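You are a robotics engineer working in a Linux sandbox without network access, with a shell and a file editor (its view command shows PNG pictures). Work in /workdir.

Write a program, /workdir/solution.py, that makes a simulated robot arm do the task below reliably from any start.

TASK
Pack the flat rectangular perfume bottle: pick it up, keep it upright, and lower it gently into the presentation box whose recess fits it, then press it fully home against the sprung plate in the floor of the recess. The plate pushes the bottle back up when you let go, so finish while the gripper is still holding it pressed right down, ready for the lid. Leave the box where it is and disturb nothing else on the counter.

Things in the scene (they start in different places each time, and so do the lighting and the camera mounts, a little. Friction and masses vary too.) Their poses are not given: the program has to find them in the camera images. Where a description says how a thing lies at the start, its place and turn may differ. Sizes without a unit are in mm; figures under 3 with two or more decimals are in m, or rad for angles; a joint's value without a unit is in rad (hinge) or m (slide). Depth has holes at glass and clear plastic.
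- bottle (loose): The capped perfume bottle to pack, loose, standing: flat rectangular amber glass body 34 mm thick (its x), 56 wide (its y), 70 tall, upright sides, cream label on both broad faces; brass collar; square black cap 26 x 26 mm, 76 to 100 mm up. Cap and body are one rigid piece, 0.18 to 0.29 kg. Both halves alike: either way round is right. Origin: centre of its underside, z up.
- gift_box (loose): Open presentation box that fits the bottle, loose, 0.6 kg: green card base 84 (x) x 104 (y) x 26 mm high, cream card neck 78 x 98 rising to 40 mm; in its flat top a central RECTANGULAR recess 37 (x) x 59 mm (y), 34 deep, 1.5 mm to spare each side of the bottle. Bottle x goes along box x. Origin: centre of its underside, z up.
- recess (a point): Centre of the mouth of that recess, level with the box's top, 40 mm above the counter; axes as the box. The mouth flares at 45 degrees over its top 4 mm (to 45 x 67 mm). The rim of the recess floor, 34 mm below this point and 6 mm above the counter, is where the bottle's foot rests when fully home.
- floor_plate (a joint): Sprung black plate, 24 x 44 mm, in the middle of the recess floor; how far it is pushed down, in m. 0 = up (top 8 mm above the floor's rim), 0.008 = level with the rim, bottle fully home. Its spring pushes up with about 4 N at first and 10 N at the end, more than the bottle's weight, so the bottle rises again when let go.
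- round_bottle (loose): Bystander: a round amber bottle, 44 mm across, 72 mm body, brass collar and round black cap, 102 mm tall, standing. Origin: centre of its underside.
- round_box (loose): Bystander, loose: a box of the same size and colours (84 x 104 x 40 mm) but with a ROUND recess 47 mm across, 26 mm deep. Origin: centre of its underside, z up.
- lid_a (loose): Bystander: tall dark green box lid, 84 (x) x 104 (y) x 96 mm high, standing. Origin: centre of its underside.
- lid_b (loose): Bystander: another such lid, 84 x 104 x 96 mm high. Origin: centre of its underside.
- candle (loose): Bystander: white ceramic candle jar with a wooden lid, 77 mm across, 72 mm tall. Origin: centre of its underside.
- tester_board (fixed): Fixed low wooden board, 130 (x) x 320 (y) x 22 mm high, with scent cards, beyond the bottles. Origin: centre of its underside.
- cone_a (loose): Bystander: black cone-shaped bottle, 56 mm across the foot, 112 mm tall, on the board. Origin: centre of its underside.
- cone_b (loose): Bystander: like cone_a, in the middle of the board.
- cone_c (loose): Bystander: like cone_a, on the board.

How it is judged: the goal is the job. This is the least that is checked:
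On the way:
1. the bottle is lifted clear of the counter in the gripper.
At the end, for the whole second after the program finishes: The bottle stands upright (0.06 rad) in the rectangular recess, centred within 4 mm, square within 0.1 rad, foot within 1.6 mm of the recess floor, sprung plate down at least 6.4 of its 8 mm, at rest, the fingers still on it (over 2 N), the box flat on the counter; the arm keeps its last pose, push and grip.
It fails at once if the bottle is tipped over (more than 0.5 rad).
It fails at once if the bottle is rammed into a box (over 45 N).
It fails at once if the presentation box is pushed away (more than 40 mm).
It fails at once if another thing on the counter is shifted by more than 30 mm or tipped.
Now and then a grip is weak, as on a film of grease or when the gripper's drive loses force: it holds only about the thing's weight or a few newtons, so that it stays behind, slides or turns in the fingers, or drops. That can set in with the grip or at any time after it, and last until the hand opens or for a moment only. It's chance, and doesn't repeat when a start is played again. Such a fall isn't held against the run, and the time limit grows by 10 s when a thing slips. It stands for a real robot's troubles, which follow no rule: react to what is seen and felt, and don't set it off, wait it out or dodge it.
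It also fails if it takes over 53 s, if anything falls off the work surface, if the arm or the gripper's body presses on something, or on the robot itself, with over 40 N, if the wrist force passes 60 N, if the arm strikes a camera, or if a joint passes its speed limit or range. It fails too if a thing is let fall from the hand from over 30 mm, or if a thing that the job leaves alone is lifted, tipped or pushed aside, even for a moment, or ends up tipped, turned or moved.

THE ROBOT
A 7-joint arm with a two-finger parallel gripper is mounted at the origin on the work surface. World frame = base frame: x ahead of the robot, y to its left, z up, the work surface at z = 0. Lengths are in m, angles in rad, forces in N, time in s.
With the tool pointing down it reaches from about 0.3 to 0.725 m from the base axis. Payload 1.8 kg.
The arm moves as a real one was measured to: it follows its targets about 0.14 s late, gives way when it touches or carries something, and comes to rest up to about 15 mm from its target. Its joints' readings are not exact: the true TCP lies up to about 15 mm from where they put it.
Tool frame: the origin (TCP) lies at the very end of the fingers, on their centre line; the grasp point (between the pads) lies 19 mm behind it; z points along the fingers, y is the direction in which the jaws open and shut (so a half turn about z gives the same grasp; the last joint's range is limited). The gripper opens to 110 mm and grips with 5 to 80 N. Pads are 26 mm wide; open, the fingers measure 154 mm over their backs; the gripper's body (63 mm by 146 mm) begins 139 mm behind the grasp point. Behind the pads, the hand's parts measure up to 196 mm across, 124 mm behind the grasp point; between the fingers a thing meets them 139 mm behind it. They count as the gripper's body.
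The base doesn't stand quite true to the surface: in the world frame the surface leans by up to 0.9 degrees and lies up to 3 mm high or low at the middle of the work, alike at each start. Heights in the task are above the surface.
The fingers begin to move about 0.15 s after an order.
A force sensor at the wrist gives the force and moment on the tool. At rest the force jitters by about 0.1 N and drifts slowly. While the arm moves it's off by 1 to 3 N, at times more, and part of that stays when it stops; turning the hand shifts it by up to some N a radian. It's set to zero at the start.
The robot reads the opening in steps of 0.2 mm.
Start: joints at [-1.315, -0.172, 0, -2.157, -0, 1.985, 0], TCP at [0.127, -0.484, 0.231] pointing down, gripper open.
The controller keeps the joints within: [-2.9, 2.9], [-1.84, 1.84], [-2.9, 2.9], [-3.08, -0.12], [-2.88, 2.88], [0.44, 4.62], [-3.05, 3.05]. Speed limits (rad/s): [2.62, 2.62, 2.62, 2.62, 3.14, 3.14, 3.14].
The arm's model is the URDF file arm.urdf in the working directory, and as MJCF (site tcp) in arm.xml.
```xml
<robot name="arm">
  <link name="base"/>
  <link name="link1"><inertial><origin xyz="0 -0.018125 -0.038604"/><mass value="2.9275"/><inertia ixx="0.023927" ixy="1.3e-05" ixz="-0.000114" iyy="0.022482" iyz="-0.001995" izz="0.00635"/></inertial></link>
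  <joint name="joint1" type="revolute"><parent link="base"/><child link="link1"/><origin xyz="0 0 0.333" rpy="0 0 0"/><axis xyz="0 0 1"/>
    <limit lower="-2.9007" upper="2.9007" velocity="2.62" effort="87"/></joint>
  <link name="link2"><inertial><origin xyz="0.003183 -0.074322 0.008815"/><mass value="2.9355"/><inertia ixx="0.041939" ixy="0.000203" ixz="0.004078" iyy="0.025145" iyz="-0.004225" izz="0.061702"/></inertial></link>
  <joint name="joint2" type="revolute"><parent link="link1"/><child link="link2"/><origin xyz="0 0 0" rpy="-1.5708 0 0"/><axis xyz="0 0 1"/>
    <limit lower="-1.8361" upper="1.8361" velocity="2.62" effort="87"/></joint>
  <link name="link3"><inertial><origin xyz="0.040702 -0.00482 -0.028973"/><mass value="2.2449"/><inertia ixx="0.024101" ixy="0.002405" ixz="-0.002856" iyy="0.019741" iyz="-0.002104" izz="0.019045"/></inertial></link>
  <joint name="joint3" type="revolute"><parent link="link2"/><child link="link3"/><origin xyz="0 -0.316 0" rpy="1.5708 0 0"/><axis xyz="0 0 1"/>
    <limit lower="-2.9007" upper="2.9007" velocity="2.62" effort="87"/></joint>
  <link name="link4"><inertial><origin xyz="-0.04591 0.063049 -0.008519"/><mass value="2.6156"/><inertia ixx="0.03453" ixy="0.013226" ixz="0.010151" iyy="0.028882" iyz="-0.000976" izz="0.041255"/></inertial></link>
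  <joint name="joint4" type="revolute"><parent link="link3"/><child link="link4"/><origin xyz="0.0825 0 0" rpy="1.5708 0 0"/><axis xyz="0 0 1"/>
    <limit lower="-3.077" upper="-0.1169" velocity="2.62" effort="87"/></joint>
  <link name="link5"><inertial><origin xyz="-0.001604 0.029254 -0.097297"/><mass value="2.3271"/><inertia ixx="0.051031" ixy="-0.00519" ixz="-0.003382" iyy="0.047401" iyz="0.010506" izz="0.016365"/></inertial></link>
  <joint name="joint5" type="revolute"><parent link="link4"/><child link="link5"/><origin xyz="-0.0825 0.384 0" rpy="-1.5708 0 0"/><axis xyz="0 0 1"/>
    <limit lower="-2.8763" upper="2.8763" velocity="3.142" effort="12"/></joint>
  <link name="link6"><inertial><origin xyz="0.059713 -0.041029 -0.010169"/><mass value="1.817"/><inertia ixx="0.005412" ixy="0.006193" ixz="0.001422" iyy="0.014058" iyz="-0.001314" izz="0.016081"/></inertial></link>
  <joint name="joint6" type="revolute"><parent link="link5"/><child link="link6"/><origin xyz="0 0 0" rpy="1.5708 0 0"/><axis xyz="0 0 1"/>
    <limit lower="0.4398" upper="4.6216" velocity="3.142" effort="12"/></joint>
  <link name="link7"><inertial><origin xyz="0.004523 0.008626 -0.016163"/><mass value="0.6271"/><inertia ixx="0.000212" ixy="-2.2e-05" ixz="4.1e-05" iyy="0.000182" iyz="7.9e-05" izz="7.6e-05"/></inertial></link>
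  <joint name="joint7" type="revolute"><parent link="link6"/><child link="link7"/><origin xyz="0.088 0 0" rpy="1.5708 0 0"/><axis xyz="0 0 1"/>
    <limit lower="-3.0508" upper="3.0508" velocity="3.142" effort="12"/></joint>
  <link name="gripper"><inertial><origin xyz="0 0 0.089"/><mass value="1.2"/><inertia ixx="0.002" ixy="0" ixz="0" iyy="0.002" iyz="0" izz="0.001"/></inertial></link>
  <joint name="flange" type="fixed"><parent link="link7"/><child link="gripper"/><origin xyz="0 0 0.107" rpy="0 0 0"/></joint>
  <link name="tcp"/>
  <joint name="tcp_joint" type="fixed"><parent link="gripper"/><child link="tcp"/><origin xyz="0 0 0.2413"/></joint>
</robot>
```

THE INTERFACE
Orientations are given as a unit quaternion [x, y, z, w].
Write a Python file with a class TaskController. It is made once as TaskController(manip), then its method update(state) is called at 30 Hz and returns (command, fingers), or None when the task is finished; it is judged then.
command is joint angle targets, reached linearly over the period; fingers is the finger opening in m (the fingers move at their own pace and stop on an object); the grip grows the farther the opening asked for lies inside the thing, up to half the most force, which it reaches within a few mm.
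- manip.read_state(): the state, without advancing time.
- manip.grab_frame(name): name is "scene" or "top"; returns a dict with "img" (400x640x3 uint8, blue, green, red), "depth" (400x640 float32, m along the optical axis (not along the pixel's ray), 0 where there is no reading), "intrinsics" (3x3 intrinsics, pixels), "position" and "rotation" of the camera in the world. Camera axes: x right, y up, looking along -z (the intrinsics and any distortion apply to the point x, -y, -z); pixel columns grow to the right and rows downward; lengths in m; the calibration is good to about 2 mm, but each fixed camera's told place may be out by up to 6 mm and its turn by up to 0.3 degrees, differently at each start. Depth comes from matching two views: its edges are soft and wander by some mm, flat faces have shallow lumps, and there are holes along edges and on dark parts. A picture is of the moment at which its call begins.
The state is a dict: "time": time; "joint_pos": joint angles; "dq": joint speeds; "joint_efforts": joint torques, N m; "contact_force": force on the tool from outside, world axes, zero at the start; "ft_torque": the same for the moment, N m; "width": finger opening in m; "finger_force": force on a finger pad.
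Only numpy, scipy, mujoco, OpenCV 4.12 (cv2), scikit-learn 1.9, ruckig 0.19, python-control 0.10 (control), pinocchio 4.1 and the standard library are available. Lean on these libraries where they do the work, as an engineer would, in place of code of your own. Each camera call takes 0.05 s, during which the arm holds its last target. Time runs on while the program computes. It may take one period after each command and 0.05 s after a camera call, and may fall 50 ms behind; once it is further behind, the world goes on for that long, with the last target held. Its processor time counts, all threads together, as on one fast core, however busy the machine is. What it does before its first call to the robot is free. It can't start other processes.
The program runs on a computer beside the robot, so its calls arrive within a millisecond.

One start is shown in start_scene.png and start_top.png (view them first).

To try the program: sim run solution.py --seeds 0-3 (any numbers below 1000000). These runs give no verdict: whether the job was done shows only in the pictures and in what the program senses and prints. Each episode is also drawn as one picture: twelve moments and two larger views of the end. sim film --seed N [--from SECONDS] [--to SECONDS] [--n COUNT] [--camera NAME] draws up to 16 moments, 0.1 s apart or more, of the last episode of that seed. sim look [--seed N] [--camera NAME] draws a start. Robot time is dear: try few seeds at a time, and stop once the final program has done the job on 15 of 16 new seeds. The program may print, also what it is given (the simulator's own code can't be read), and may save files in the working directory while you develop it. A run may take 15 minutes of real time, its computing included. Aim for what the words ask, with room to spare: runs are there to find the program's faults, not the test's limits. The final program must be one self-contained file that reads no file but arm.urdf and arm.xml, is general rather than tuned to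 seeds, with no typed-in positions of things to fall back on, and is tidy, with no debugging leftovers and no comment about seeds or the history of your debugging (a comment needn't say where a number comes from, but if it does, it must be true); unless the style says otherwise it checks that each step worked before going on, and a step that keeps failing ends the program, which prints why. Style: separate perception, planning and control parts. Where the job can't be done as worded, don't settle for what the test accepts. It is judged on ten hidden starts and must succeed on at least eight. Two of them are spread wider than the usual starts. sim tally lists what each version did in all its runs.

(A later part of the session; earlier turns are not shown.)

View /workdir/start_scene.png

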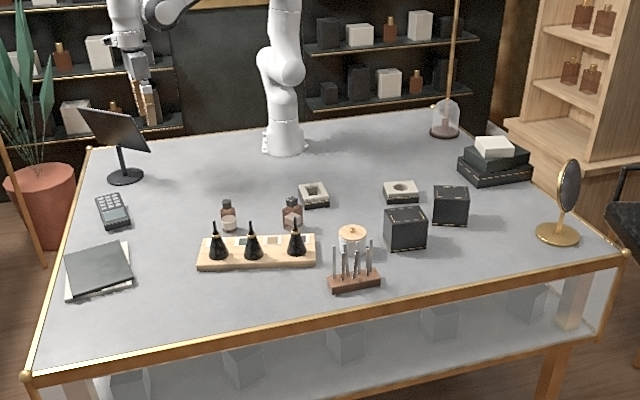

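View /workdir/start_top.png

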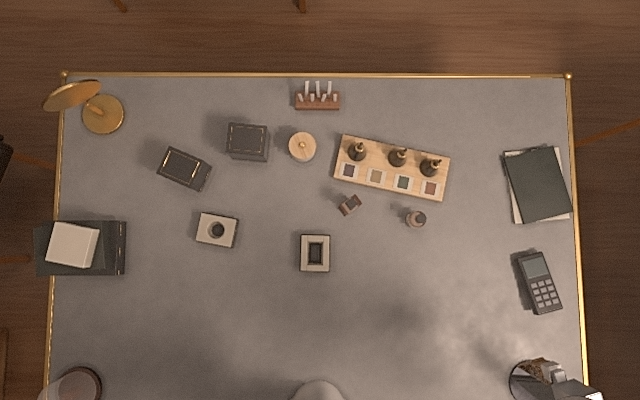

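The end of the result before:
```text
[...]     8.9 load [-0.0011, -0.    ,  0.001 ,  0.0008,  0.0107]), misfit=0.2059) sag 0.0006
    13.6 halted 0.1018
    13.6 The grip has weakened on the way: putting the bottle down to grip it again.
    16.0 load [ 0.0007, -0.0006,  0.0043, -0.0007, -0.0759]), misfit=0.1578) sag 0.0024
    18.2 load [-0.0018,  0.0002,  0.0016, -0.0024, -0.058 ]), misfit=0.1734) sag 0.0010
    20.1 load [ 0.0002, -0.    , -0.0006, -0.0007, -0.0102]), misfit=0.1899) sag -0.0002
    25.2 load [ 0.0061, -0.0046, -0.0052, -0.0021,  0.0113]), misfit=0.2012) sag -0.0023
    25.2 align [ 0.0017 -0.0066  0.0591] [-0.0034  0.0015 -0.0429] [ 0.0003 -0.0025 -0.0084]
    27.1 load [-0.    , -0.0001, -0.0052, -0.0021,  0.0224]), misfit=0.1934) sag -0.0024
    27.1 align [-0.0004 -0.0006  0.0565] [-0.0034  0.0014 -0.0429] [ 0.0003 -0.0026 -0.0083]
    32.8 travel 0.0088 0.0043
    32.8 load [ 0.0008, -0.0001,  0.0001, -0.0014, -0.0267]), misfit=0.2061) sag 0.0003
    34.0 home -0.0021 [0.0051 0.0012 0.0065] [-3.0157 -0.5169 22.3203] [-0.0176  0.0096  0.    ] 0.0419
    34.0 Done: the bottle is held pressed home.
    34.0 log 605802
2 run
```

```bash
cd /workdir; sed -i '/# DEV$/d' solution.py; PYTHONPATH=dev python3 - <<'E'
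from ed import *
rep('''            yield from self.move(gripped_at + SKIM_HEIGHT * UP, 0.06)
            yield from self.settle(0.002)
''','''            if self.grip_is_firm():
                yield from self.move(gripped_at + SKIM_HEIGHT * UP, 0.06)
                yield from self.settle(0.002)
''')
rep('''        for _ in range(self.ATTEMPTS + 1):
            if (yield from self.travel(yaw)):''','''        for halts in range(self.ATTEMPTS + 1):
            if (yield from self.travel(yaw, self.LOST_WEIGHT * (1 + 0.5 * halts))):''')
rep("def travel(self, yaw):","def travel(self, yaw, lost_weight):");rep("np.median(loads) > self.LOST_WEIGHT","np.median(loads) > lost_weight")
rep('''        return gap < 0.004 and self.arm.wrench()[2] > 0.75 * self.PRESS_FORCE
''','''        push = self.arm.wrench()[2]
        print(f"Pressed {1000 * self.sprung_travel():.1f} mm to a stop, holding {push:.0f} N; "
              f"the foot is seen {1000 * gap:+.1f} mm from the floor.")
        return gap < 0.004 and push > 0.75 * self.PRESS_FORCE and self.grip_is_firm()
''')
E
cat solution.py; awk 'length>120{print FILENAME": "FNR}' solution.py; python3 -m pyflakes solution.py
```

```bash
cd /workdir; sed -n '/^def within_reach/,/^class TaskController/p' solution.py | head -330 | tail -260; sim run solution.py --seeds 100-103
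```

```text
"""Pack the flat perfume bottle into its presentation box and hold it pressed home.

Perception  finds the bottle and the box by fitting their known shapes to the camera images, and
            measures the hand against them, since the joint readings alone are too coarse.
Planning    picks the way round to grasp and a low, clear route to the box.
Control     servos the soft arm and runs the steps, checking each by sight or by force.

Poses are in the counter frame: the world frame, levelled so that the counter top is z = 0.
"""
import itertools
from collections import deque, namedtuple
from dataclasses import dataclass, replace

import cv2
import mujoco
import numpy as np
import ruckig
from scipy import ndimage
from scipy.interpolate import CubicSpline
from scipy.spatial import cKDTree
from scipy.spatial.transform import Rotation

cv2.setNumThreads(1)

DT = 1 / 30
UP = np.array([0.0, 0.0, 1.0])

BOTTLE_THICKNESS, BOTTLE_WIDTH = 0.034, 0.056
SHOULDER_HEIGHT, BOTTLE_HEIGHT = 0.070, 0.100
BOX_HEIGHT, PLATE_HEIGHT, FLOOR_HEIGHT = 0.040, 0.014, 0.006
WRIST_CAP_HEIGHT = 0.4285     # top of the wrist's round cap above the TCP
SENSOR_HEIGHT = 0.2413        # the wrist's force sensor above the TCP
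GRIP_HEIGHT = 0.043           # fingertips above the bottle's foot: clear of the box when home


class StepFailed(Exception):
    """A step did not work and the job cannot go on."""


class GripLost(Exception):
    """The bottle is not, or no longer, held properly."""


def turn(yaw, pitch=0.0):
    """Rotation about z by yaw, after one about y by pitch."""
    return Rotation.from_euler("yz", [pitch, yaw]).as_matrix()


Pose = namedtuple("Pose", "position rotation")


def leant(bottle, angle, pivot=0.030):
    """The bottle's pose after the one turn it can make between the pads, about a height above its foot."""
    rotation = bottle.rotation @ Rotation.from_euler("x", angle).as_matrix()
    return Pose(bottle.position + pivot * (bottle.rotation - rotation)[:, 2], rotation)


def yaw_of(pose):
    return np.arctan2(pose.rotation[1, 0], pose.rotation[0, 0])


# ======================================================================================
# Perception
# ======================================================================================

@dataclass
class View:
    """A camera's picture; its rotation has the axes x right, y down, z ahead."""
    image: np.ndarray
    depth: np.ndarray
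    intrinsics: np.ndarray
    position: np.ndarray
    rotation: np.ndarray

    @classmethod
    def grab(cls, manip, name, count):
        """The mean of several frames, in the world frame."""
        frames = [manip.grab_frame(name) for _ in range(count)]
        depths = np.array([f["depth"] for f in frames])
        readings = (depths > 0).sum(0)
        depth = np.where(2 * readings >= count, depths.sum(0) / np.maximum(readings, 1), np.nan)
        image = np.mean([f["img"] for f in frames], axis=0, dtype=np.float32)
        first = frames[0]
        rotation = Rotation.from_quat(first["rotation"]).as_matrix() * [1, -1, -1]
        return cls(image, depth, np.array(first["intrinsics"]), np.array(first["position"]), rotation)

    def in_frame(self, frame):
        return replace(self, position=(self.position - frame.position) @ frame.rotation,
                       rotation=frame.rotation.T @ self.rotation)

    def shifted(self, shift):
        return replace(self, position=self.position + shift)

    def project(self, points):
        pixels = (points - self.position) @ self.rotation @ self.intrinsics.T
        return pixels[..., :2] / pixels[..., 2:]

    def rays(self, pixels=None):
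        if pixels is None:
            pixels = np.dstack(np.indices(self.depth.shape)[::-1])
        to_world = self.rotation @ np.linalg.inv(self.intrinsics)
        return pixels @ to_world[:, :2].T + to_world[:, 2]

    def points(self):
        return self.position + self.rays() * self.depth[..., None]

    def at_height(self, height, pixels=None):
        """Where the pixels' rays meet a level plane."""
        rays = self.rays(pixels)
        return self.position + rays * (height - self.position[2]) / rays[..., 2:]


# ---- Shapes: lists of faces, in the order in which they are painted.

Face = namedtuple("Face", "corners colour")
GREY, CREAM, DARK, SHADE = (175, 175, 175), (215, 225, 228), (70, 70, 70), (120, 126, 128)
BROWN, GLASS, UNKNOWN = (75, 95, 118), (90, 97, 120), (0, 0, 0)
GLARE = 0.001                 # dark parts look this much smaller all round against the counter


def rectangle(size_x, size_y, z, y=0.0):
    signs = np.array([[1, -1, 0], [1, 1, 0], [-1, 1, 0], [-1, -1, 0]])
    return signs * [size_x / 2, size_y / 2, 0] + [0, y, z]


def circle(diameter, z):
    angles = np.linspace(0, 2 * np.pi, 12, endpoint=False)
    return np.c_[np.cos(angles), np.sin(angles), 0 * angles] * diameter / 2 + z * UP


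def band(lower, upper, colour):
    """The faces between two outlines."""
    return [Face(np.array([lower[i - 1], lower[i], upper[i], upper[i - 1]]), colour)
            for i in range(len(lower))]


def prism(outline, top, colour):
    upper = outline * [1, 1, 0] + top * UP
    return band(outline, upper, colour) + [Face(upper, colour)]


def placed(shape, pose):
    return [Face(f.corners @ pose.rotation.T + pose.position, f.colour) for f in shape]


def flat_bottle_shape():
    label = prism(rectangle(0.035, 0.035, 0.0145), 0.039, GREY)
    body = prism(rectangle(BOTTLE_THICKNESS - 2 * GLARE, BOTTLE_WIDTH - 2 * GLARE, GLARE),
                 SHOULDER_HEIGHT - GLARE, GLASS)
    perfume = prism(rectangle(0.027, 0.047, 0.010), 0.056, GLASS)
    collar = prism(rectangle(0.017, 0.017, SHOULDER_HEIGHT), 0.076, BROWN)
    cap = prism(rectangle(0.026 - 2 * GLARE, 0.026 - 2 * GLARE, 0.076), BOTTLE_HEIGHT - GLARE, DARK)
    return label[0::2] + body + perfume + label[1::2] + collar + cap


def round_bottle_shape():
    label = prism(circle(0.046, 0.014), 0.041, GREY)
    body = prism(circle(0.045 - 2 * GLARE, GLARE), 0.072 - GLARE, GLASS)
    cap = prism(circle(0.027 - 2 * GLARE, 0.078), 0.102 - GLARE, DARK)
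    return label[-1:] + body + label[:-1] + cap


def box_shape(rectangular):
    foot, stripe_low, stripe_high, ledge = (rectangle(0.084, 0.104, z) for z in (0, 0.0227, 0.0255, 0.026))
    neck, rim = rectangle(0.078, 0.098, 0.026), rectangle(0.078, 0.098, BOX_HEIGHT)
    outside = (band(foot, ledge, DARK) + band(stripe_low, stripe_high, SHADE)
               + band(ledge, neck, DARK) + band(neck, rim, GREY))
    if not rectangular:
        return outside + [Face(rim, CREAM), Face(circle(0.053, BOX_HEIGHT), GREY),
                          Face(circle(0.047, 0.036), SHADE), Face(circle(0.036, 0.020), DARK)]
    floor, throat = rectangle(0.037, 0.059, FLOOR_HEIGHT), rectangle(0.037, 0.059, 0.036)
    plate, mouth = rectangle(0.024, 0.044, PLATE_HEIGHT), rectangle(0.045, 0.067, BOX_HEIGHT)
    return ([Face(floor, DARK)] + band(throat, floor, SHADE) + [Face(plate, DARK)] + outside
            + band(mouth, throat, GREY) + band(rim, mouth, CREAM))


def finger_shape():
    """The finger on the +y side, with its holder: pad on y = 0, tip at z = 0."""
    sections = [rectangle(0.0233, thickness, z, thickness / 2) for thickness, z in
                ((0.0028, 0.0029), (0.0198, 0.037), (0.0348, 0.0824), (0.0387, 0.1224))]
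    blade = [face for pair in zip(sections, sections[1:]) for face in band(*pair, BROWN)]
    rib = prism(rectangle(0.0239, 0.0032, 0.0824, y=0.0364), 0.0874, BROWN)
    holder = prism(rectangle(0.026, 0.028, 0.120, y=0.0273), 0.1434, GREY)
    slide = prism(rectangle(0.023, 0.023, 0.1434, y=0.023), 0.162, DARK)
    return rib + blade + [Face(sections[-1], BROWN)] + rib[1:4] + holder + slide


def gripper_body_shape():
    """The lower edge of the gripper's body; the arm above it is left out of the fit."""
    edge, limit = rectangle(0.0453, 0.143, 0.159), rectangle(0.0453, 0.143, 0.190)
    return band(edge, limit, SHADE) + prism(limit, 0.195, UNKNOWN)


FLAT_BOTTLE, ROUND_BOTTLE = flat_bottle_shape(), round_bottle_shape()
GIFT_BOX, ROUND_BOX = box_shape(rectangular=True), box_shape(rectangular=False)
FINGER, GRIPPER_BODY = finger_shape(), gripper_body_shape()


def hand_shape(view, hand, opening, held=()):
    """The gripper and what it holds, the far finger first."""
    sides = [1, -1] if (view.position - hand.position) @ hand.rotation[:, 1] < 0 else [-1, 1]
    far, near = (placed(FINGER, Pose(hand.position + s * opening / 2 * hand.rotation[:, 1],
                                     hand.rotation * [s, s, 1])) for s in sides)
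    return far + list(held) + near + placed(GRIPPER_BODY, hand)


class Patch:
    """The pixels around a shape, to be explained by that shape with one free colour per face."""
    OVERSAMPLE, MARGIN, BLUR = 5, 6, 0.6

    def __init__(self, view, shape, backdrop=None):
        """backdrop: an earlier image of the same place, without the shape."""
        self.view = view
        corners = np.vstack([f.corners for f in shape])
        pixels = view.project(corners)
        self.corner = np.floor(pixels.min(0)).astype(int) - self.MARGIN
        self.size = tuple(np.ceil(pixels.max(0)).astype(int) + self.MARGIN - self.corner)
        cover, colours, _ = self.paint(shape)
        distance = ndimage.distance_transform_edt(cover[..., 0] > 0.5)
        nearest = ((corners - view.position) @ view.rotation[:, 2]).min()
        hidden = self.crop((view.depth < nearest - 0.04).astype(np.float32)) > 0.5
        unknown = cover @ (colours == UNKNOWN).all(1) > 0.5
        self.used = (distance <= 3) & ~ndimage.binary_dilation(hidden | unknown, np.ones((7, 7)))
        if self.used.sum() < 60:
            raise StepFailed("something hides the work from the camera")
        image = cv2.GaussianBlur(self.crop(view.image), (0, 0), self.BLUR)
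        self.behind = np.full_like(image, GREY)
        if backdrop is not None:
            self.behind = cv2.GaussianBlur(self.crop(backdrop), (0, 0), self.BLUR)
        outside = (distance > 2.5).astype(np.float32)[..., None]
        now, before = (cv2.GaussianBlur(i * outside, (61, 61), 2.5) + 1e-20 for i in (image, self.behind))
        self.background = (self.behind * now / before)[self.used]
        self.pixels = image[self.used]
        self.weights = np.ones((len(self.pixels), 1), np.float32)

    def crop(self, image, border=0):
        size = np.array(self.size)
        return cv2.getRectSubPix(image, (size + 2 * border).tolist(), (self.corner + (size - 1) / 2).tolist())

    def paint(self, shape):
        """Each region's share of each pixel (background first), its rough colour, and whether the
        background shows through it."""
        width, height = self.size
        scale = self.OVERSAMPLE
        solid, glass = np.zeros((2, height * scale, width * scale), np.uint8)
        for number, face in enumerate(shape, 1):
            outline = (self.view.project(face.corners) - self.corner + 0.5) * scale - 0.5
            outline = np.round(outline * 16).astype(np.int32)
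            if cv2.contourArea(outline, oriented=True) >= 0:
                continue
            cv2.fillConvexPoly(glass, outline, number if face.colour == GLASS else 0, shift=4)
            if face.colour != GLASS:
                cv2.fillConvexPoly(solid, outline, number, shift=4)
        codes = glass.astype(np.intp) * 256 + solid
        present = np.bincount(codes.ravel()) > 0
        front, back = np.divmod(np.flatnonzero(present), 256)
        pixel = np.arange(height * scale)[:, None] // scale * width + np.arange(width * scale) // scale
        bins = pixel * len(front) + (np.cumsum(present) - 1)[codes]
        cover = np.bincount(bins.ravel(), minlength=height * width * len(front)).astype(np.float32)
        palette = np.array([GREY] + [f.colour for f in shape], np.float32)
        return (cover.reshape(height, width, -1) / scale ** 2, palette[np.where(front, front, back)],
                (front > 0) & (back == 0))

    def search(self, shape, reach):
        """The shift in pixels at which the shape, in its rough colours, matches the image best."""
        brightness_and_redness = np.array([[0.3, -2], [0.4, 0], [0.3, 2]], np.float32)
        cover, colours, _ = self.paint(shape)
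        template = cover[..., 1:] @ colours[1:] + cover[..., :1] * self.behind
        scores = cv2.matchTemplate(self.crop(self.view.image, reach) @ brightness_and_redness,
                                   template @ brightness_and_redness, cv2.TM_CCOEFF_NORMED,
                                   mask=self.used.astype(np.uint8))
        return np.array(cv2.minMaxLoc(np.nan_to_num(scores, posinf=0))[3]) - reach

    def residuals(self, shape):
        """Weighted colour errors left when each region takes the colour that suits it best."""
        cover, _, clear = self.paint(shape)
        cover = (1.5 * cv2.GaussianBlur(cover, (5, 5), 0.8)[self.used]      # the camera's blur
                 - 0.5 * cv2.GaussianBlur(cover, (7, 7), 1.6)[self.used])   # and its sharpening
        showing = cover[:, 0] + 0.3 * cover[:, clear].sum(1)
        target = (self.pixels - showing[:, None] * self.background) * self.weights
        basis = cover[:, 1:] * self.weights
        colours = np.linalg.solve(basis.T @ basis + 0.02 * np.eye(basis.shape[1]),
                                  basis.T @ target + 0.02 * self.pixels.mean(0))
        return target - basis @ colours

    def reweight(self, shape):
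        """Discount the pixels the shape can't explain; returns the misfit relative to the contrast."""
        errors = np.linalg.norm(self.residuals(shape) / self.weights, axis=1, keepdims=True)
        self.weights = (1 / np.sqrt(1 + (errors / (3 * np.median(errors))) ** 2)).astype(np.float32)
        return errors.mean() / np.linalg.norm(self.pixels.std(0))


Fit = namedtuple("Fit", "values misfit")
MAX_MISFIT = 0.55


def fit_shape(view, build, guess, steps, backdrop=None, reach=0, rounds=8):
    """Fit build(values), a shape, to the view. The first two values are its x and y.

    steps holds, for each value, a change that moves the outline by a fraction of a pixel; reach is
    how many pixels the guess may be out by.
    """
    values, steps = np.array(guess, float), np.array(steps)
    if reach:
        shape = build(values)
        centre = np.vstack([f.corners for f in shape]).mean(0)
        pixel = view.project(centre) + Patch(view, shape, backdrop).search(shape, reach)
        values[:2] += (view.at_height(centre[2], pixel) - centre)[:2]
    for count in range(rounds):
        shape = build(values)
        if count % 3 == 0:
            patch = Patch(view, shape, backdrop)
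        patch.reweight(shape)
        slopes = np.array([(patch.residuals(build(values + step)) - patch.residuals(build(values - step))).ravel() / 2
                           for step in np.diag(steps)])
        change = np.linalg.lstsq(slopes.T, -patch.residuals(shape).ravel(), rcond=None)[0]
        values += np.clip(change, -3, 3) * steps
< truncated lines 318-760 >
...      raise StepFailed("the bottle could not be held")

    # ---- Steps

    def reach(self, yaw):
        """Bring the open fingers down on either side of the bottle's broad faces."""
        bottle = self.eyes.bottle
        self.arm.opening = plan_opening(bottle, self.eyes.obstacles)
        hover = np.array([*(bottle.position + LOOK_HEIGHT * UP), yaw, 0])
        via = 0.2 * self.arm.target + 0.8 * hover
        via[2] = TRAVEL_HEIGHT
        yield from self.follow([via, hover], 0.45)
        yield from self.settle(0.002)
        self.arm.correct(self.eyes.locate_hand(self.arm.hand(), self.arm.state["width"]))
        yield from self.move(bottle.position + (BOTTLE_HEIGHT + 0.012) * UP, 0.1)
        self.arm.tare()
        for _ in self.move(bottle.position + GRIP_HEIGHT * UP, 0.09):
            if self.arm.wrench()[2] > self.TOUCH_FORCE:
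                raise GripLost("a finger met something on the way down")
            yield
        yield from self.settle()

    def pick_up(self, foot_height):
        """Grip the bottle and lift it a little; grip again if it doesn't come along."""
        opening = self.arm.opening
        for _ in range(self.ATTEMPTS):
            yield from self.close(foot_height)
            seen = self.look(self.eyes.bottle)
            self.grasp.position[0] = (seen.foot - seen.hand) @ self.arm.hand().rotation[:, 0]
            self.foot_is_at(foot_height)
            gripped_at = self.arm.target[:3].copy()
            if self.grip_is_firm():
                yield from self.move(gripped_at + SKIM_HEIGHT * UP, 0.06)
                yield from self.settle(0.002)
            if self.grip_is_firm() and not self.has_slipped():
                return
            print("The grip is weak: gripping again.")
            yield from self.set_down(opening)
            yield from self.move(gripped_at, 0.06)
            yield from self.settle()
        raise StepFailed("the bottle keeps sliding out of the fingers")

    def carry(self, yaw):
        """Take the bottle to just above the recess; if the grip fails, put it down and grip again."""
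        for halts in range(self.ATTEMPTS + 1):
            if (yield from self.travel(yaw, self.LOST_WEIGHT * (1 + 0.5 * halts))):
                return
            yield from self.settle(0.002)
            if self.grip_is_firm() and not self.has_slipped(reach=7):
                continue
            print("The grip has weakened on the way: putting the bottle down to grip it again.")
            yield from self.move(self.arm.target[:3] - max(self.held().position[2] - 0.025, 0) * UP, 0.08)
            yield from self.settle(0.002)
            yield from self.set_down(RELEASE_OPENING)
            yield from self.move(np.append(self.arm.target[:2], GRIP_HEIGHT), 0.06)
            yield from self.settle()
            hand = self.arm.hand()
            seen = self.look(self.eyes.bottle, Pose(hand.position * [1, 1, 0], hand.rotation @ SQUARE_GRIP), reach=7)
            yield from self.move(np.append(seen.foot[:2], GRIP_HEIGHT), 0.06)
            yield from self.settle()
            yield from self.pick_up(0.0)
        raise StepFailed("the bottle can't be carried to the box")

    def travel(self, yaw, lost_weight):
        """Follow the route to the box (True), or halt over bare counter if the grip feels wrong."""
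        path = plan_carry(self.held().position, self.eyes.box.position, self.eyes.obstacles)
        yaws = np.linspace(self.arm.target[3], yaw, len(path))
        waypoints = [[*(foot - turn(a) @ self.grasp.position), a, 0] for foot, a in zip(path, yaws)]
        loads = deque([self.arm.wrench(6)[2]] * 20, maxlen=30)
        for _ in itertools.chain(self.follow(waypoints[:1], 0.12), self.follow(waypoints[1:], 0.125)):
            foot = self.held().position
            loads.append(self.arm.wrench(3)[2])
            grounded = foot[2] < 1.5 * SKIM_HEIGHT and loads[-1] - np.median(loads) > lost_weight
            if (grounded or not self.grip_is_firm()) and can_stand_at(foot, self.eyes.obstacles):
                return False
            yield
        yield from self.move(self.arm.target[:3] - (path[-1, 2] - HOVER_HEIGHT) * UP, 0.1)
        yield from self.settle()
        return True

    def align(self, aim, height_known):
        """Bring the bottle's foot over the aim by sight, allowing for any slip in the fingers."""
        goals = []                            # for the hand, as the joints would tell it
        for _ in range(5):
            seen = self.look(self.eyes.box, reach=7)
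            sag = seen.sag(self.held().position)
            sag = sag if sag > self.SLIP and not height_known else 0.0
            foot, hand = seen.foot + sag * seen.ray, self.arm.hand()
            if np.linalg.norm((foot - aim)[:2]) > 0.03:
                raise GripLost("the bottle is not where the hand should have brought it")
            grasp = leant(Pose((foot - hand.position) @ hand.rotation, self.grasp.rotation), seen.lean)
            if sag or seen.lean:
                print(f"The bottle has slid {1000 * sag:.0f} mm and turned {seen.lean:.2f} rad in the fingers.")
                self.grasp, goals = grasp, []
            yaw, pitch = self.arm.target[3:] - [0, seen.lean]
            height = np.clip(foot[2], BOX_HEIGHT + 0.004, BOX_HEIGHT + 0.016)
            goal = np.append(aim[:2], height) - turn(yaw, pitch) @ grasp.position
            goals.append((goal - self.arm.offset)[:2])
            goal[:2] = np.mean(goals[-2:], axis=0) + self.arm.offset[:2]
            yield from self.move(goal, 0.04, pitch=pitch)
            yield from self.settle()
            if len(goals) > 1 and np.linalg.norm(goals[-1] - goals[-2]) < 0.004:
                return
        raise GripLost("the bottle won't stay put above the recess")

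    def insert(self):
        """Lower the bottle into the recess; if it lands on the rim, lift it and aim again."""
        aim = self.eyes.box.position.copy()
        for count in range(self.ATTEMPTS + 1):
            yield from self.align(aim, height_known=count > 0)
            self.begin_stroke()
            stopped = yield from self.push_down(self.ENTRY_FORCE, PLATE_HEIGHT + 0.008)
            height = self.held().position[2]
            if not stopped or (self.sprung_travel() > 0.0025 and height < BOX_HEIGHT - 0.005):
                return
            print("The bottle met the rim: aiming again.")
            self.foot_is_at(np.clip(height, BOX_HEIGHT - 0.001, BOX_HEIGHT))
            borne_at = self.bearing_point()
            aim -= 0.0025 * borne_at / max(np.linalg.norm(borne_at), 0.01)
            yield from self.move(self.arm.hand().position + 0.014 * UP, 0.04)
            yield from self.settle()
        raise StepFailed("the bottle won't enter the recess")

    def press_home(self):
        """Press until the bottle stands flat on the floor; grip again if the fingers slide down it."""
        for _ in range(self.ATTEMPTS):
            fingers_near_box = BOX_HEIGHT + 0.0045 + self.grasp.position[2]
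            if (yield from self.push_down(self.PRESS_FORCE, fingers_near_box, level=True)):
                if self.sprung_travel() < 0.004:
                    raise GripLost("the sprung plate was not felt under the bottle")
                if (yield from self.stays_home()):
                    return
            print("The bottle is not home: gripping it again.")
            yield from self.move(self.arm.hand().position + (PLATE_HEIGHT - FLOOR_HEIGHT) * UP, 0.03)
            yield from self.settle()
            yield from self.open(RELEASE_OPENING)
            yield from self.move(np.append(self.arm.target[:2], PLATE_HEIGHT + GRIP_HEIGHT), 0.05, pitch=0.0)
            yield from self.settle()
            yield from self.close(PLATE_HEIGHT)
        raise StepFailed("the bottle can't be pressed home")

    def stays_home(self):
        """Whether, with the command left as it is, the bottle is seen on the floor and the push lasts."""
        box = self.eyes.box
        self.arm.frozen = True
        self.foot_is_at(FLOOR_HEIGHT)
        seen = self.look(box, sunk_to=BOX_HEIGHT)
        gap = seen.foot[2] - seen.sag(box.position) - FLOOR_HEIGHT
        yield from self.wait(0.3)
        self.arm.frozen = False
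        push = self.arm.wrench()[2]
        print(f"Pressed {1000 * self.sprung_travel():.1f} mm to a stop, holding {push:.0f} N; "
              f"the foot is seen {1000 * gap:+.1f} mm from the floor.")
        return gap < 0.004 and push > 0.75 * self.PRESS_FORCE and self.grip_is_firm()

    def let_go(self):
        """Put down whatever is left in the fingers and rise clear of it."""
        self.arm.target[2] = max(self.arm.target[2], self.arm.hand().position[2])
        yield from self.wait(0.5, check=False)
        if self.grasp is not None and self.arm.state["width"] > self.arm.opening + 0.003:
            yield from self.set_down(RELEASE_OPENING)
        yield from self.open(RELEASE_OPENING)
        yield from self.move(np.append(self.arm.target[:2], TRAVEL_HEIGHT), 0.2)

    # ---- Skills

    def held(self):
        """The pose of the held bottle."""
        hand = self.arm.hand()
        return Pose(hand.position + hand.rotation @ self.grasp.position, hand.rotation @ self.grasp.rotation)

    def look(self, near, bottle=None, **options):
        """Sight the hand and the bottle (by default the held one), and correct the arm's idea of where it is."""
        self.arm.correct(self.eyes.with_true_height(self.arm.hand()).position)
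        seen = self.eyes.locate_load(self.arm.hand(), self.arm.state["width"], bottle or self.held(), near, **options)
        self.arm.correct(seen.hand)
        return seen

    def grip_is_firm(self):
        return self.arm.state["finger_force"] > self.FIRM_GRIP

    def has_slipped(self, **options):
        return self.look(self.eyes.bottle, **options).sag(self.held().position) > self.SLIP

    def foot_is_at(self, height):
        self.grasp.position[2] += height - self.held().position[2]

    def begin_stroke(self):
        self.arm.tare()
        self.stroke = []

    def sprung_travel(self):
        """How far the bottle has gone down since it last moved freely."""
        loaded = itertools.takewhile(lambda sample: sample[1] > 2.0, reversed(self.stroke))
        return np.ptp([height for height, _ in loaded] or [0.0])

    def bearing_point(self):
        """Where the load on the bottle's foot acts, from the middle of the foot."""
        force, moment = np.split(self.arm.wrench(6), 2)
        hand = self.arm.hand()
        lever = self.held().position - hand.position - SENSOR_HEIGHT * hand.rotation[:, 2]
        return np.cross(UP, moment - np.cross(lever, force)) / max(force[2], self.TOUCH_FORCE)

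    def check_grip(self):
        if self.grasp is not None and abs(self.arm.state["width"] - BOTTLE_THICKNESS) > 0.005:
            raise GripLost("the fingers are not on the bottle's body")

    def wait(self, duration, check=True):
        for _ in range(round(duration / DT)):
            if check:
                self.check_grip()
            yield

    def settle(self, tolerance=0.0008):
        """Wait, for a second at most, until the hand rests at its target."""
        trail = deque(maxlen=5)
        for _ in self.wait(1.0):
            trail.append(self.arm.hand().position)
            error = np.linalg.norm(trail[-1] - self.arm.target[:3])
            if len(trail) == trail.maxlen and error < tolerance and np.ptp(trail, axis=0).max() < 0.0004:
                return
            yield
        if error > 0.008:
            raise StepFailed("the arm can't get to its target")

    def follow(self, waypoints, speed):
        for target in timed(np.vstack([self.arm.target, waypoints]), speed):
            self.check_grip()
            self.arm.target = target
            yield

    def move(self, position, speed, yaw=None, pitch=None):
        angles = [old if new is None else new for old, new in zip(self.arm.target[3:], (yaw, pitch))]
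        yield from self.follow([[*position, *angles]], speed)

    def open(self, opening):
        self.grasp = None
        self.arm.opening = opening
        for _ in self.wait(1.5):
            if self.arm.state["width"] > opening - 0.003:
                return
            yield
        raise StepFailed("the fingers won't open")

    def close(self, foot_height):
        """Close softly on the standing bottle, then grip it hard."""
        self.begin_stroke()
        for opening in np.linspace(BOTTLE_THICKNESS + 0.012, BOTTLE_THICKNESS - 0.002, 12):
            self.arm.opening = opening
            yield
        self.arm.opening = 0.018
        yield from self.wait(0.4)
        self.grasp = Pose((foot_height - self.arm.hand().position[2]) * UP, SQUARE_GRIP)
        self.check_grip()

    def push_down(self, force, lowest, level=False, check=True):
        """Lower the bottle, giving way sideways, until it rests with about this force (True) or its
        foot gets down to the lowest height (False). With level, also rock it flat on its foot."""
        recent, velocity = deque(maxlen=10), np.zeros(3)
        for _ in self.wait(8.0, check):
            felt, height = self.arm.wrench()[:3], self.held().position[2]
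            if height < lowest:
                return False
            off_centre = 0.0
            if level and felt[2] > self.ENTRY_FORCE:
                off_centre = self.bearing_point() @ self.arm.hand().rotation[:, 0]
                self.rock(-np.clip(self.ROCK_RATE * beyond(off_centre, 0.007), -0.08, 0.08) * DT)
            recent.append((height, felt[2]))
            self.stroke.append(recent[-1])
            heights, forces = np.transpose(recent)
            if (len(recent) == recent.maxlen and np.ptp(heights) < 0.0003
                    and forces.min() > 0.85 * force - 0.5 and abs(off_centre) < 0.011):
                return True
            wanted = self.YIELD_RATE * np.append(beyond(felt[:2], 0.8), beyond(felt[2] - force, 0.1 * force))
            velocity += 0.4 * (np.clip(wanted, -self.PUSH_SPEED, self.PUSH_SPEED) - velocity)
            self.arm.target[:3] += velocity * DT
            self.arm.blocked = felt[2] > 0.65 * force
            yield
        raise StepFailed("the bottle neither goes down nor comes to rest")

    def rock(self, angle):
        """Turn the hand about the bottle's foot, taking the bottle to be upright afterwards."""
        target = self.arm.target
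        target[:3] += (turn(*target[3:]) - turn(target[3], target[4] + angle)) @ self.grasp.position
        target[4] += angle
        self.grasp = leant(self.grasp, -angle, pivot=0.0)
        if abs(target[4]) > 0.35:
            raise GripLost("the bottle sits askew in the fingers")

    def set_down(self, opening):
        """Lower the bottle until something bears it, or the fingers slide on it, and open the hand."""
        self.arm.tare()
        yield from self.push_down(self.TOUCH_FORCE, 0.0, check=False)
        yield from self.open(opening)
```

```text
        patch = Patch(top, standing(prism(circle(0.066, 0), BOTTLE_HEIGHT, DARK), foot)(cap[:2]))
        guess = min(([*cap[:2], yaw] for yaw in np.arange(12) * np.pi / 12),
                    key=lambda v: np.linalg.norm(patch.residuals(as_flat(v))))
        flat_top = fit_shape(top, as_flat, guess, [0.001, 0.001, 0.05], reach=2)
        flat_scene = fit_shape(scene, as_flat, flat_top.values, [0.002, 0.001, 0.05], reach=9)
        round_top = fit_shape(top, as_round, flat_top.values[:2], [0.001, 0.001], rounds=4)
        round_scene = fit_shape(scene, as_round, flat_scene.values[:2], [0.002, 0.001], rounds=4)
        ratio = flat_top.misfit * flat_scene.misfit / (round_top.misfit * round_scene.misfit)
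        if ratio < 0.7:
            found.append((ratio, landmark(flat_top, flat_scene, foot)))
    if not found:
        raise StepFailed("the flat bottle is not standing anywhere in sight")
    return min(found, key=lambda entry: entry[0])[1]


def find_obstacles(top, bottle):
    """Points on everything that stands on the counter, other than the bottle."""
    points = top.points()
    raised = within_reach(points) & (points[..., 2] > 0.010) & (points[..., 2] < 0.2)
    for height in (0.0, SHOULDER_HEIGHT):
        raised &= np.linalg.norm((top.at_height(height) - bottle.position)[..., :2], axis=-1) > 0.04
    return points[ndimage.binary_opening(raised)]


def without_bottle(scene, bottle):
    """The scene camera's image with the bottle painted out."""
    shape = placed(FLAT_BOTTLE, Pose(bottle.position, turn(bottle.yaw)))
    pixels = scene.shifted(bottle.scene_shift).project(np.vstack([f.corners for f in shape]))
    mask = cv2.fillConvexPoly(np.zeros(scene.depth.shape, np.uint8), cv2.convexHull(np.int32(pixels.round())), 1)
    mask = cv2.dilate(mask, np.ones((7, 7)))
    return np.float32(cv2.inpaint(np.uint8(scene.image.round()), mask, 3, cv2.INPAINT_NS))


def hand_height(top, hand):
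    """The TCP's height, from the top camera's depth on the wrist cap; None if that is out of view."""
    expected = hand.position + WRIST_CAP_HEIGHT * hand.rotation[:, 2]
    points = top.points() - expected
    points = points[(np.hypot(points[..., 0], points[..., 1]) < 0.06) & (np.abs(points[..., 2]) < 0.04)]
    if len(points) < 800:
        return None
    points = points @ hand.rotation
    cap = points[points[:, 2] > np.percentile(points[:, 2], 97) - 0.010]
    centre = (np.percentile(cap[:, :2], 3, axis=0) + np.percentile(cap[:, :2], 97, axis=0)) / 2
    return hand.position[2] + cap[np.linalg.norm(cap[:, :2] - centre, axis=1) < 0.02, 2].mean()


class Perception:
    """Everything that is learnt from the two cameras."""

    def __init__(self, manip):
        self.manip = manip
        top, scene = View.grab(manip, "top", 4), View.grab(manip, "scene", 3)
        self.counter = find_counter(top)
        top, scene = top.in_frame(self.counter), scene.in_frame(self.counter)
        self.box, self.bottle = find_box(top, scene), find_bottle(top, scene)
        self.obstacles = find_obstacles(top, self.bottle)
        self.backdrop = without_bottle(scene, self.bottle)

    def view(self, name, count=2):
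        return View.grab(self.manip, name, count).in_frame(self.counter)

    def find_bottle_again(self):
        """The arm must be out of the way."""
        self.bottle = find_bottle(self.view("top", 4), self.view("scene", 3))

    def with_true_height(self, hand):
        height = hand_height(self.view("top"), hand)
        return hand if height is None else Pose(np.append(hand.position[:2], height), hand.rotation)

    def locate_hand(self, hand, opening):
        """The true position of the empty hand above the bottle."""
        hand = self.with_true_height(hand)
        scene = self.view("scene").shifted(self.bottle.scene_shift)

        def build(v):
            return hand_shape(scene, Pose(np.append(v, hand.position[2]), hand.rotation), opening)

        fit = fit_shape(scene, build, hand.position[:2], [0.002, 0.001], self.backdrop, reach=10)
        if fit.misfit > MAX_MISFIT:
            raise StepFailed("the fingers can't be made out in the scene camera")
        return np.append(fit.values, hand.position[2])

    def locate_load(self, hand, opening, bottle, near, reach=3, sunk_to=0.0):
        """Sight the hand and the held bottle near a landmark, each at the height of its given pose."""
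        scene = self.view("scene").shifted(near.scene_shift)

        def build(v):
            pose = leant(Pose(bottle.position + [v[0] + v[2], v[1] + v[3], 0], bottle.rotation), v[4])
            held = above(placed(FLAT_BOTTLE, pose), sunk_to)
            return hand_shape(scene, Pose(hand.position + [v[0], v[1], 0], hand.rotation), opening, held)

        ray = bottle.position + 0.04 * UP - scene.position
        ray /= -ray[2]
        # The hand is placed first; then the bottle is tried all the way along the pads.
        shift = fit_shape(scene, lambda v: build([*v, 0, 0, 0]), [0, 0], [0.002, 0.001],
                          self.backdrop, reach, rounds=3).values
        guesses = [[*(shift + rise * ray[:2]), *(-(sag + rise) * ray[:2]), 0]
                   for rise in (-0.004, 0.0, 0.004, 0.008) for sag in np.arange(-0.008, 0.025, 0.004)]
        patch = Patch(scene, build(guesses[0]) + build(guesses[-1]), self.backdrop)
        guess = min(guesses, key=lambda v: np.linalg.norm(patch.residuals(build(v)), axis=1).sum())
        fit = fit_shape(scene, build, guess, [0.002, 0.001, 0.002, 0.001, 0.03], self.backdrop)
        v = fit.values
        if fit.misfit > MAX_MISFIT:
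            raise GripLost("the bottle is not seen between the fingers")
        face_on = abs(hand.rotation[:2, 1] @ ray[:2]) / np.linalg.norm(ray[:2])
        lean = v[4] if abs(v[4]) * max(face_on, 0.4) > 0.05 else 0.0      # seen edge on, a lean hardly shows
        return Sighting(hand.position + [v[0], v[1], 0], bottle.position + [v[0] + v[2], v[1] + v[3], 0], lean, ray)


@dataclass
class Sighting:
    """The hand and its bottle as the scene camera sees them."""
    hand: np.ndarray
    foot: np.ndarray
    lean: float               # how far the bottle has turned about the jaws' axis
    ray: np.ndarray           # the line of sight, per unit of descent

    def sag(self, position):
        """How much lower the foot is than supposed, if it is really above the given position."""
        return (position - self.foot)[:2] @ self.ray[:2] / (self.ray[:2] @ self.ray[:2])


# ======================================================================================
# Planning
# ======================================================================================

TRAVEL_HEIGHT = 0.19          # empty fingertips, clear of everything on the counter
LOOK_HEIGHT = 0.145           # fingertips above the bottle's foot while the hand is measured
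SKIM_HEIGHT = 0.013           # the bottle's foot over bare counter: too low for a fall to topple it
CLEARANCE = 0.022             # the bottle's foot over anything else
HOVER_HEIGHT = BOX_HEIGHT + CLEARANCE
RELEASE_OPENING = BOTTLE_THICKNESS + 0.024
SQUARE_GRIP = turn(np.pi / 2)  # the bottle in the hand's frame, with the pads on its broad faces


def bearing(position):
    return np.arctan2(position[1], position[0])


def plan_yaws(start_yaw, bottle, box):
    """The hand's yaw at the bottle and at the box: least turning, last joint well within range."""
    def choices(thing):
        yaws = thing.yaw + np.pi / 2 + np.pi * np.arange(-3, 3)
        return yaws[np.abs(bearing(thing.position) - yaws) < 2.5]

    return min(itertools.product(choices(bottle), choices(box)),
               key=lambda yaws: abs(yaws[0] - start_yaw) + 3 * abs(yaws[1] - yaws[0]))


def plan_opening(bottle, obstacles):
    """The widest useful opening at which the backs of the fingers clear the bottle's neighbours."""
    local = (obstacles - bottle.position) @ turn(bottle.yaw)
    local = local[(np.abs(local[:, 1]) < 0.025) & (local[:, 2] > GRIP_HEIGHT + 0.005)]
    thickness = np.clip(0.5 * (local[:, 2] - GRIP_HEIGHT), 0, 0.041)
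    room = np.min(np.abs(local[:, 0]) - thickness - 0.012, initial=1)
    return float(np.clip(2 * room, BOTTLE_THICKNESS + 0.012, BOTTLE_THICKNESS + 0.036))


def plan_carry(start, goal, obstacles):
    """Waypoints for the bottle's foot: low, and round the other things rather than over them."""
    share = np.linspace(0, 1, 60)[:, None]
    line = (goal - start)[:2]
    side = np.array([-line[1], line[0]]) / max(np.linalg.norm(line), 1e-6)
    # Obstacles by height class; a tall one gets a wider berth, as depth misses its glass.
    levels = [(top, berth, cKDTree(obstacles[obstacles[:, 2] > bottom, :2])) for bottom, top, berth in
              ((0.0, BOX_HEIGHT, 0.058), (BOX_HEIGHT + 0.01, 0.105, 0.074), (0.11, 0.14, 0.074))]
    options = []
    for early, late in itertools.product(np.linspace(-0.36, 0.36, 15), repeat=2):
        path = start[:2] + share * line + 3 * share * (1 - share) * (early * (1 - share) + late * share) * side
        radius = np.linalg.norm(path, axis=1)
        if radius.min() < min(0.31, *radius[[0, -1]]) or radius.max() > max(0.70, *radius[[0, -1]]):
            continue
        needed = np.full(len(path), SKIM_HEIGHT)
        for top, berth, tree in levels:
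            needed[np.isfinite(tree.query(path, distance_upper_bound=berth)[0])] = top + CLEARANCE
        along = np.append(0, np.cumsum(np.linalg.norm(np.diff(path, axis=0), axis=1)))
        heights = np.max(needed - 1.2 * np.abs(along - along[:, None]), axis=1)
        heights = ndimage.gaussian_filter1d(heights, 1.0, mode="nearest")
        options.append((np.trapezoid(1 + 100 * (heights - SKIM_HEIGHT), along), np.c_[path, heights]))
    return min(options, key=lambda option: option[0])[1]


def can_stand_at(position, obstacles):
    return np.linalg.norm((obstacles - position)[:, :2], axis=1).min() > 0.05


def timed(waypoints, speed):
    """One (x, y, z, yaw, pitch) per period along a smooth curve, from rest to rest."""
    lengths = np.linalg.norm(np.diff(waypoints, axis=0) * [1, 1, 1, speed / 1.2, speed / 0.4], axis=1)
    along = np.append(0, np.cumsum(lengths + 1e-9))
    limits, profile = ruckig.InputParameter(1), ruckig.Trajectory(1)
    limits.current_position, limits.target_position = [0.0], [along[-1]]
    limits.max_velocity, limits.max_acceleration, limits.max_jerk = [speed], [2.5 * speed], [10 * speed]
    ruckig.Ruckig(1).calculate(limits, profile)
    times = np.linspace(0, profile.duration, max(int(profile.duration / DT) + 2, 8))[1:]
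    return CubicSpline(along, waypoints)([profile.at_time(t)[0][0] for t in times])


# ======================================================================================
# Control
# ======================================================================================

class Arm:
    """Servos the hand to a target. The hand's frame is the tool's, turned over so that z is up.

    The arm's own controller acts as a soft spring, in joint and in tool space, against sticky
    joints, so its damping and friction are fed forward and the remaining error is fed back.
    """
    JOINT_STIFFNESS, TOOL_STIFFNESS = np.diag([40, 30, 50, 25, 35, 25, 10]), np.diag([400] * 3 + [15] * 3)
    JOINT_DAMPING, TOOL_DAMPING = np.diag([4, 6, 5, 5, 3, 2, 1]), np.diag([37] * 3 + [2] * 3)
    FRICTION = 0.7 * np.array([1.1, 1.4, 0.6, 0.9, 0.4, 0.35, 0.38])
    PROPORTIONAL_GAIN, INTEGRAL_GAIN = 1.0, 4.5
    MAX_JOINT_SPEED = 2.0

    def __init__(self):
        self.model = mujoco.MjModel.from_xml_path("arm.xml")
        self.data = mujoco.MjData(self.model)
        self.offset = np.zeros(3)         # the hand's true position less the one by the joints
        self.integral, self.joint_speed, self.zero = np.zeros(7), np.zeros(7), np.zeros(6)
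        self.wrenches = deque(maxlen=6)
        self.frozen = False               # repeat the last command
        self.blocked = False              # for one period: in hard contact, so feed no motion forward

    def start(self, counter):
        self.counter = counter
        self.joints = self.command = np.array(self.state["joint_pos"])
        self.opening = self.state["width"]
        hand = self.hand()
        self.target = np.array([*hand.position, yaw_of(hand), 0.0])

    def sense(self, state):
        self.state = state
        self.wrenches.append(np.r_[state["contact_force"], state["ft_torque"]])

    def tare(self):
        self.zero = np.mean(self.wrenches, axis=0)

    def wrench(self, samples=2):
        return np.mean(list(self.wrenches)[-samples:], axis=0) - self.zero

    def kinematics(self, joints):
        self.data.qpos[:] = joints
        mujoco.mj_fwdPosition(self.model, self.data)
        site, jacobian = self.data.site("tcp"), np.zeros((6, 7))
        mujoco.mj_jacSite(self.model, self.data, jacobian[:3], jacobian[3:], site.id)
        return site.xpos.copy(), site.xmat.reshape(3, 3) * [1, -1, -1], jacobian

    def hand(self):
        position, rotation, _ = self.kinematics(self.state["joint_pos"])
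        origin, axes = self.counter
        return Pose((position - origin) @ axes + self.offset, axes.T @ rotation)

    def correct(self, true_position):
        """Take note of where the hand really is, without moving it."""
        error = true_position - self.hand().position
        self.offset += error
        self.target[:3] += error

    def solve(self):
        """The joint angles for the target, with the elbow kept upright."""
seed 100: ran (27.81 s, 3.89 s of it while the program computed)
  peaks (forces smoothed over 0.04 s; joint_speed as a share of its limit): {'wrist_N': 19.66, 'joint_speed': 0.37}
  printed:
    Pressed 8.9 mm to a stop, holding 22 N; the foot is seen -2.8 mm from the floor.
    Done: the bottle is held pressed home.
seed 101: ran (25.41 s, 3.46 s of it while the program computed)
  peaks (forces smoothed over 0.04 s; joint_speed as a share of its limit): {'wrist_N': 22.66, 'joint_speed': 0.44}
  printed:
    Pressed 8.8 mm to a stop, holding 24 N; the foot is seen -2.3 mm from the floor.
    Done: the bottle is held pressed home.
seed 102: ran (27.97 s, 3.25 s of it while the program computed)
  peaks (forces smoothed over 0.04 s; joint_speed as a share of its limit): {'wrist_N': 19.43, 'joint_speed': 0.24}
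  printed:
    Pressed 8.7 mm to a stop, holding 21 N; the foot is seen -2.0 mm from the floor.
    Done: the bottle is held pressed home.
seed 103: ran (24.01 s, 3.66 s of it while the program computed)
  peaks (forces smoothed over 0.04 s; joint_speed as a share of its limit): {'wrist_N': 25.56, 'joint_speed': 0.29}
  printed:
    Pressed 8.9 mm to a stop, holding 25 N; the foot is seen -0.5 mm from the floor.
    Done: the bottle is held pressed home.
seed 100 drawn, picture: /workdir/pics/film_41_100.png
seed 101 drawn, picture: /workdir/pics/film_41_101.png
seed 102 drawn, picture: /workdir/pics/film_41_102.png
seed 103 drawn, picture: /workdir/pics/film_41_103.png
4 run
```

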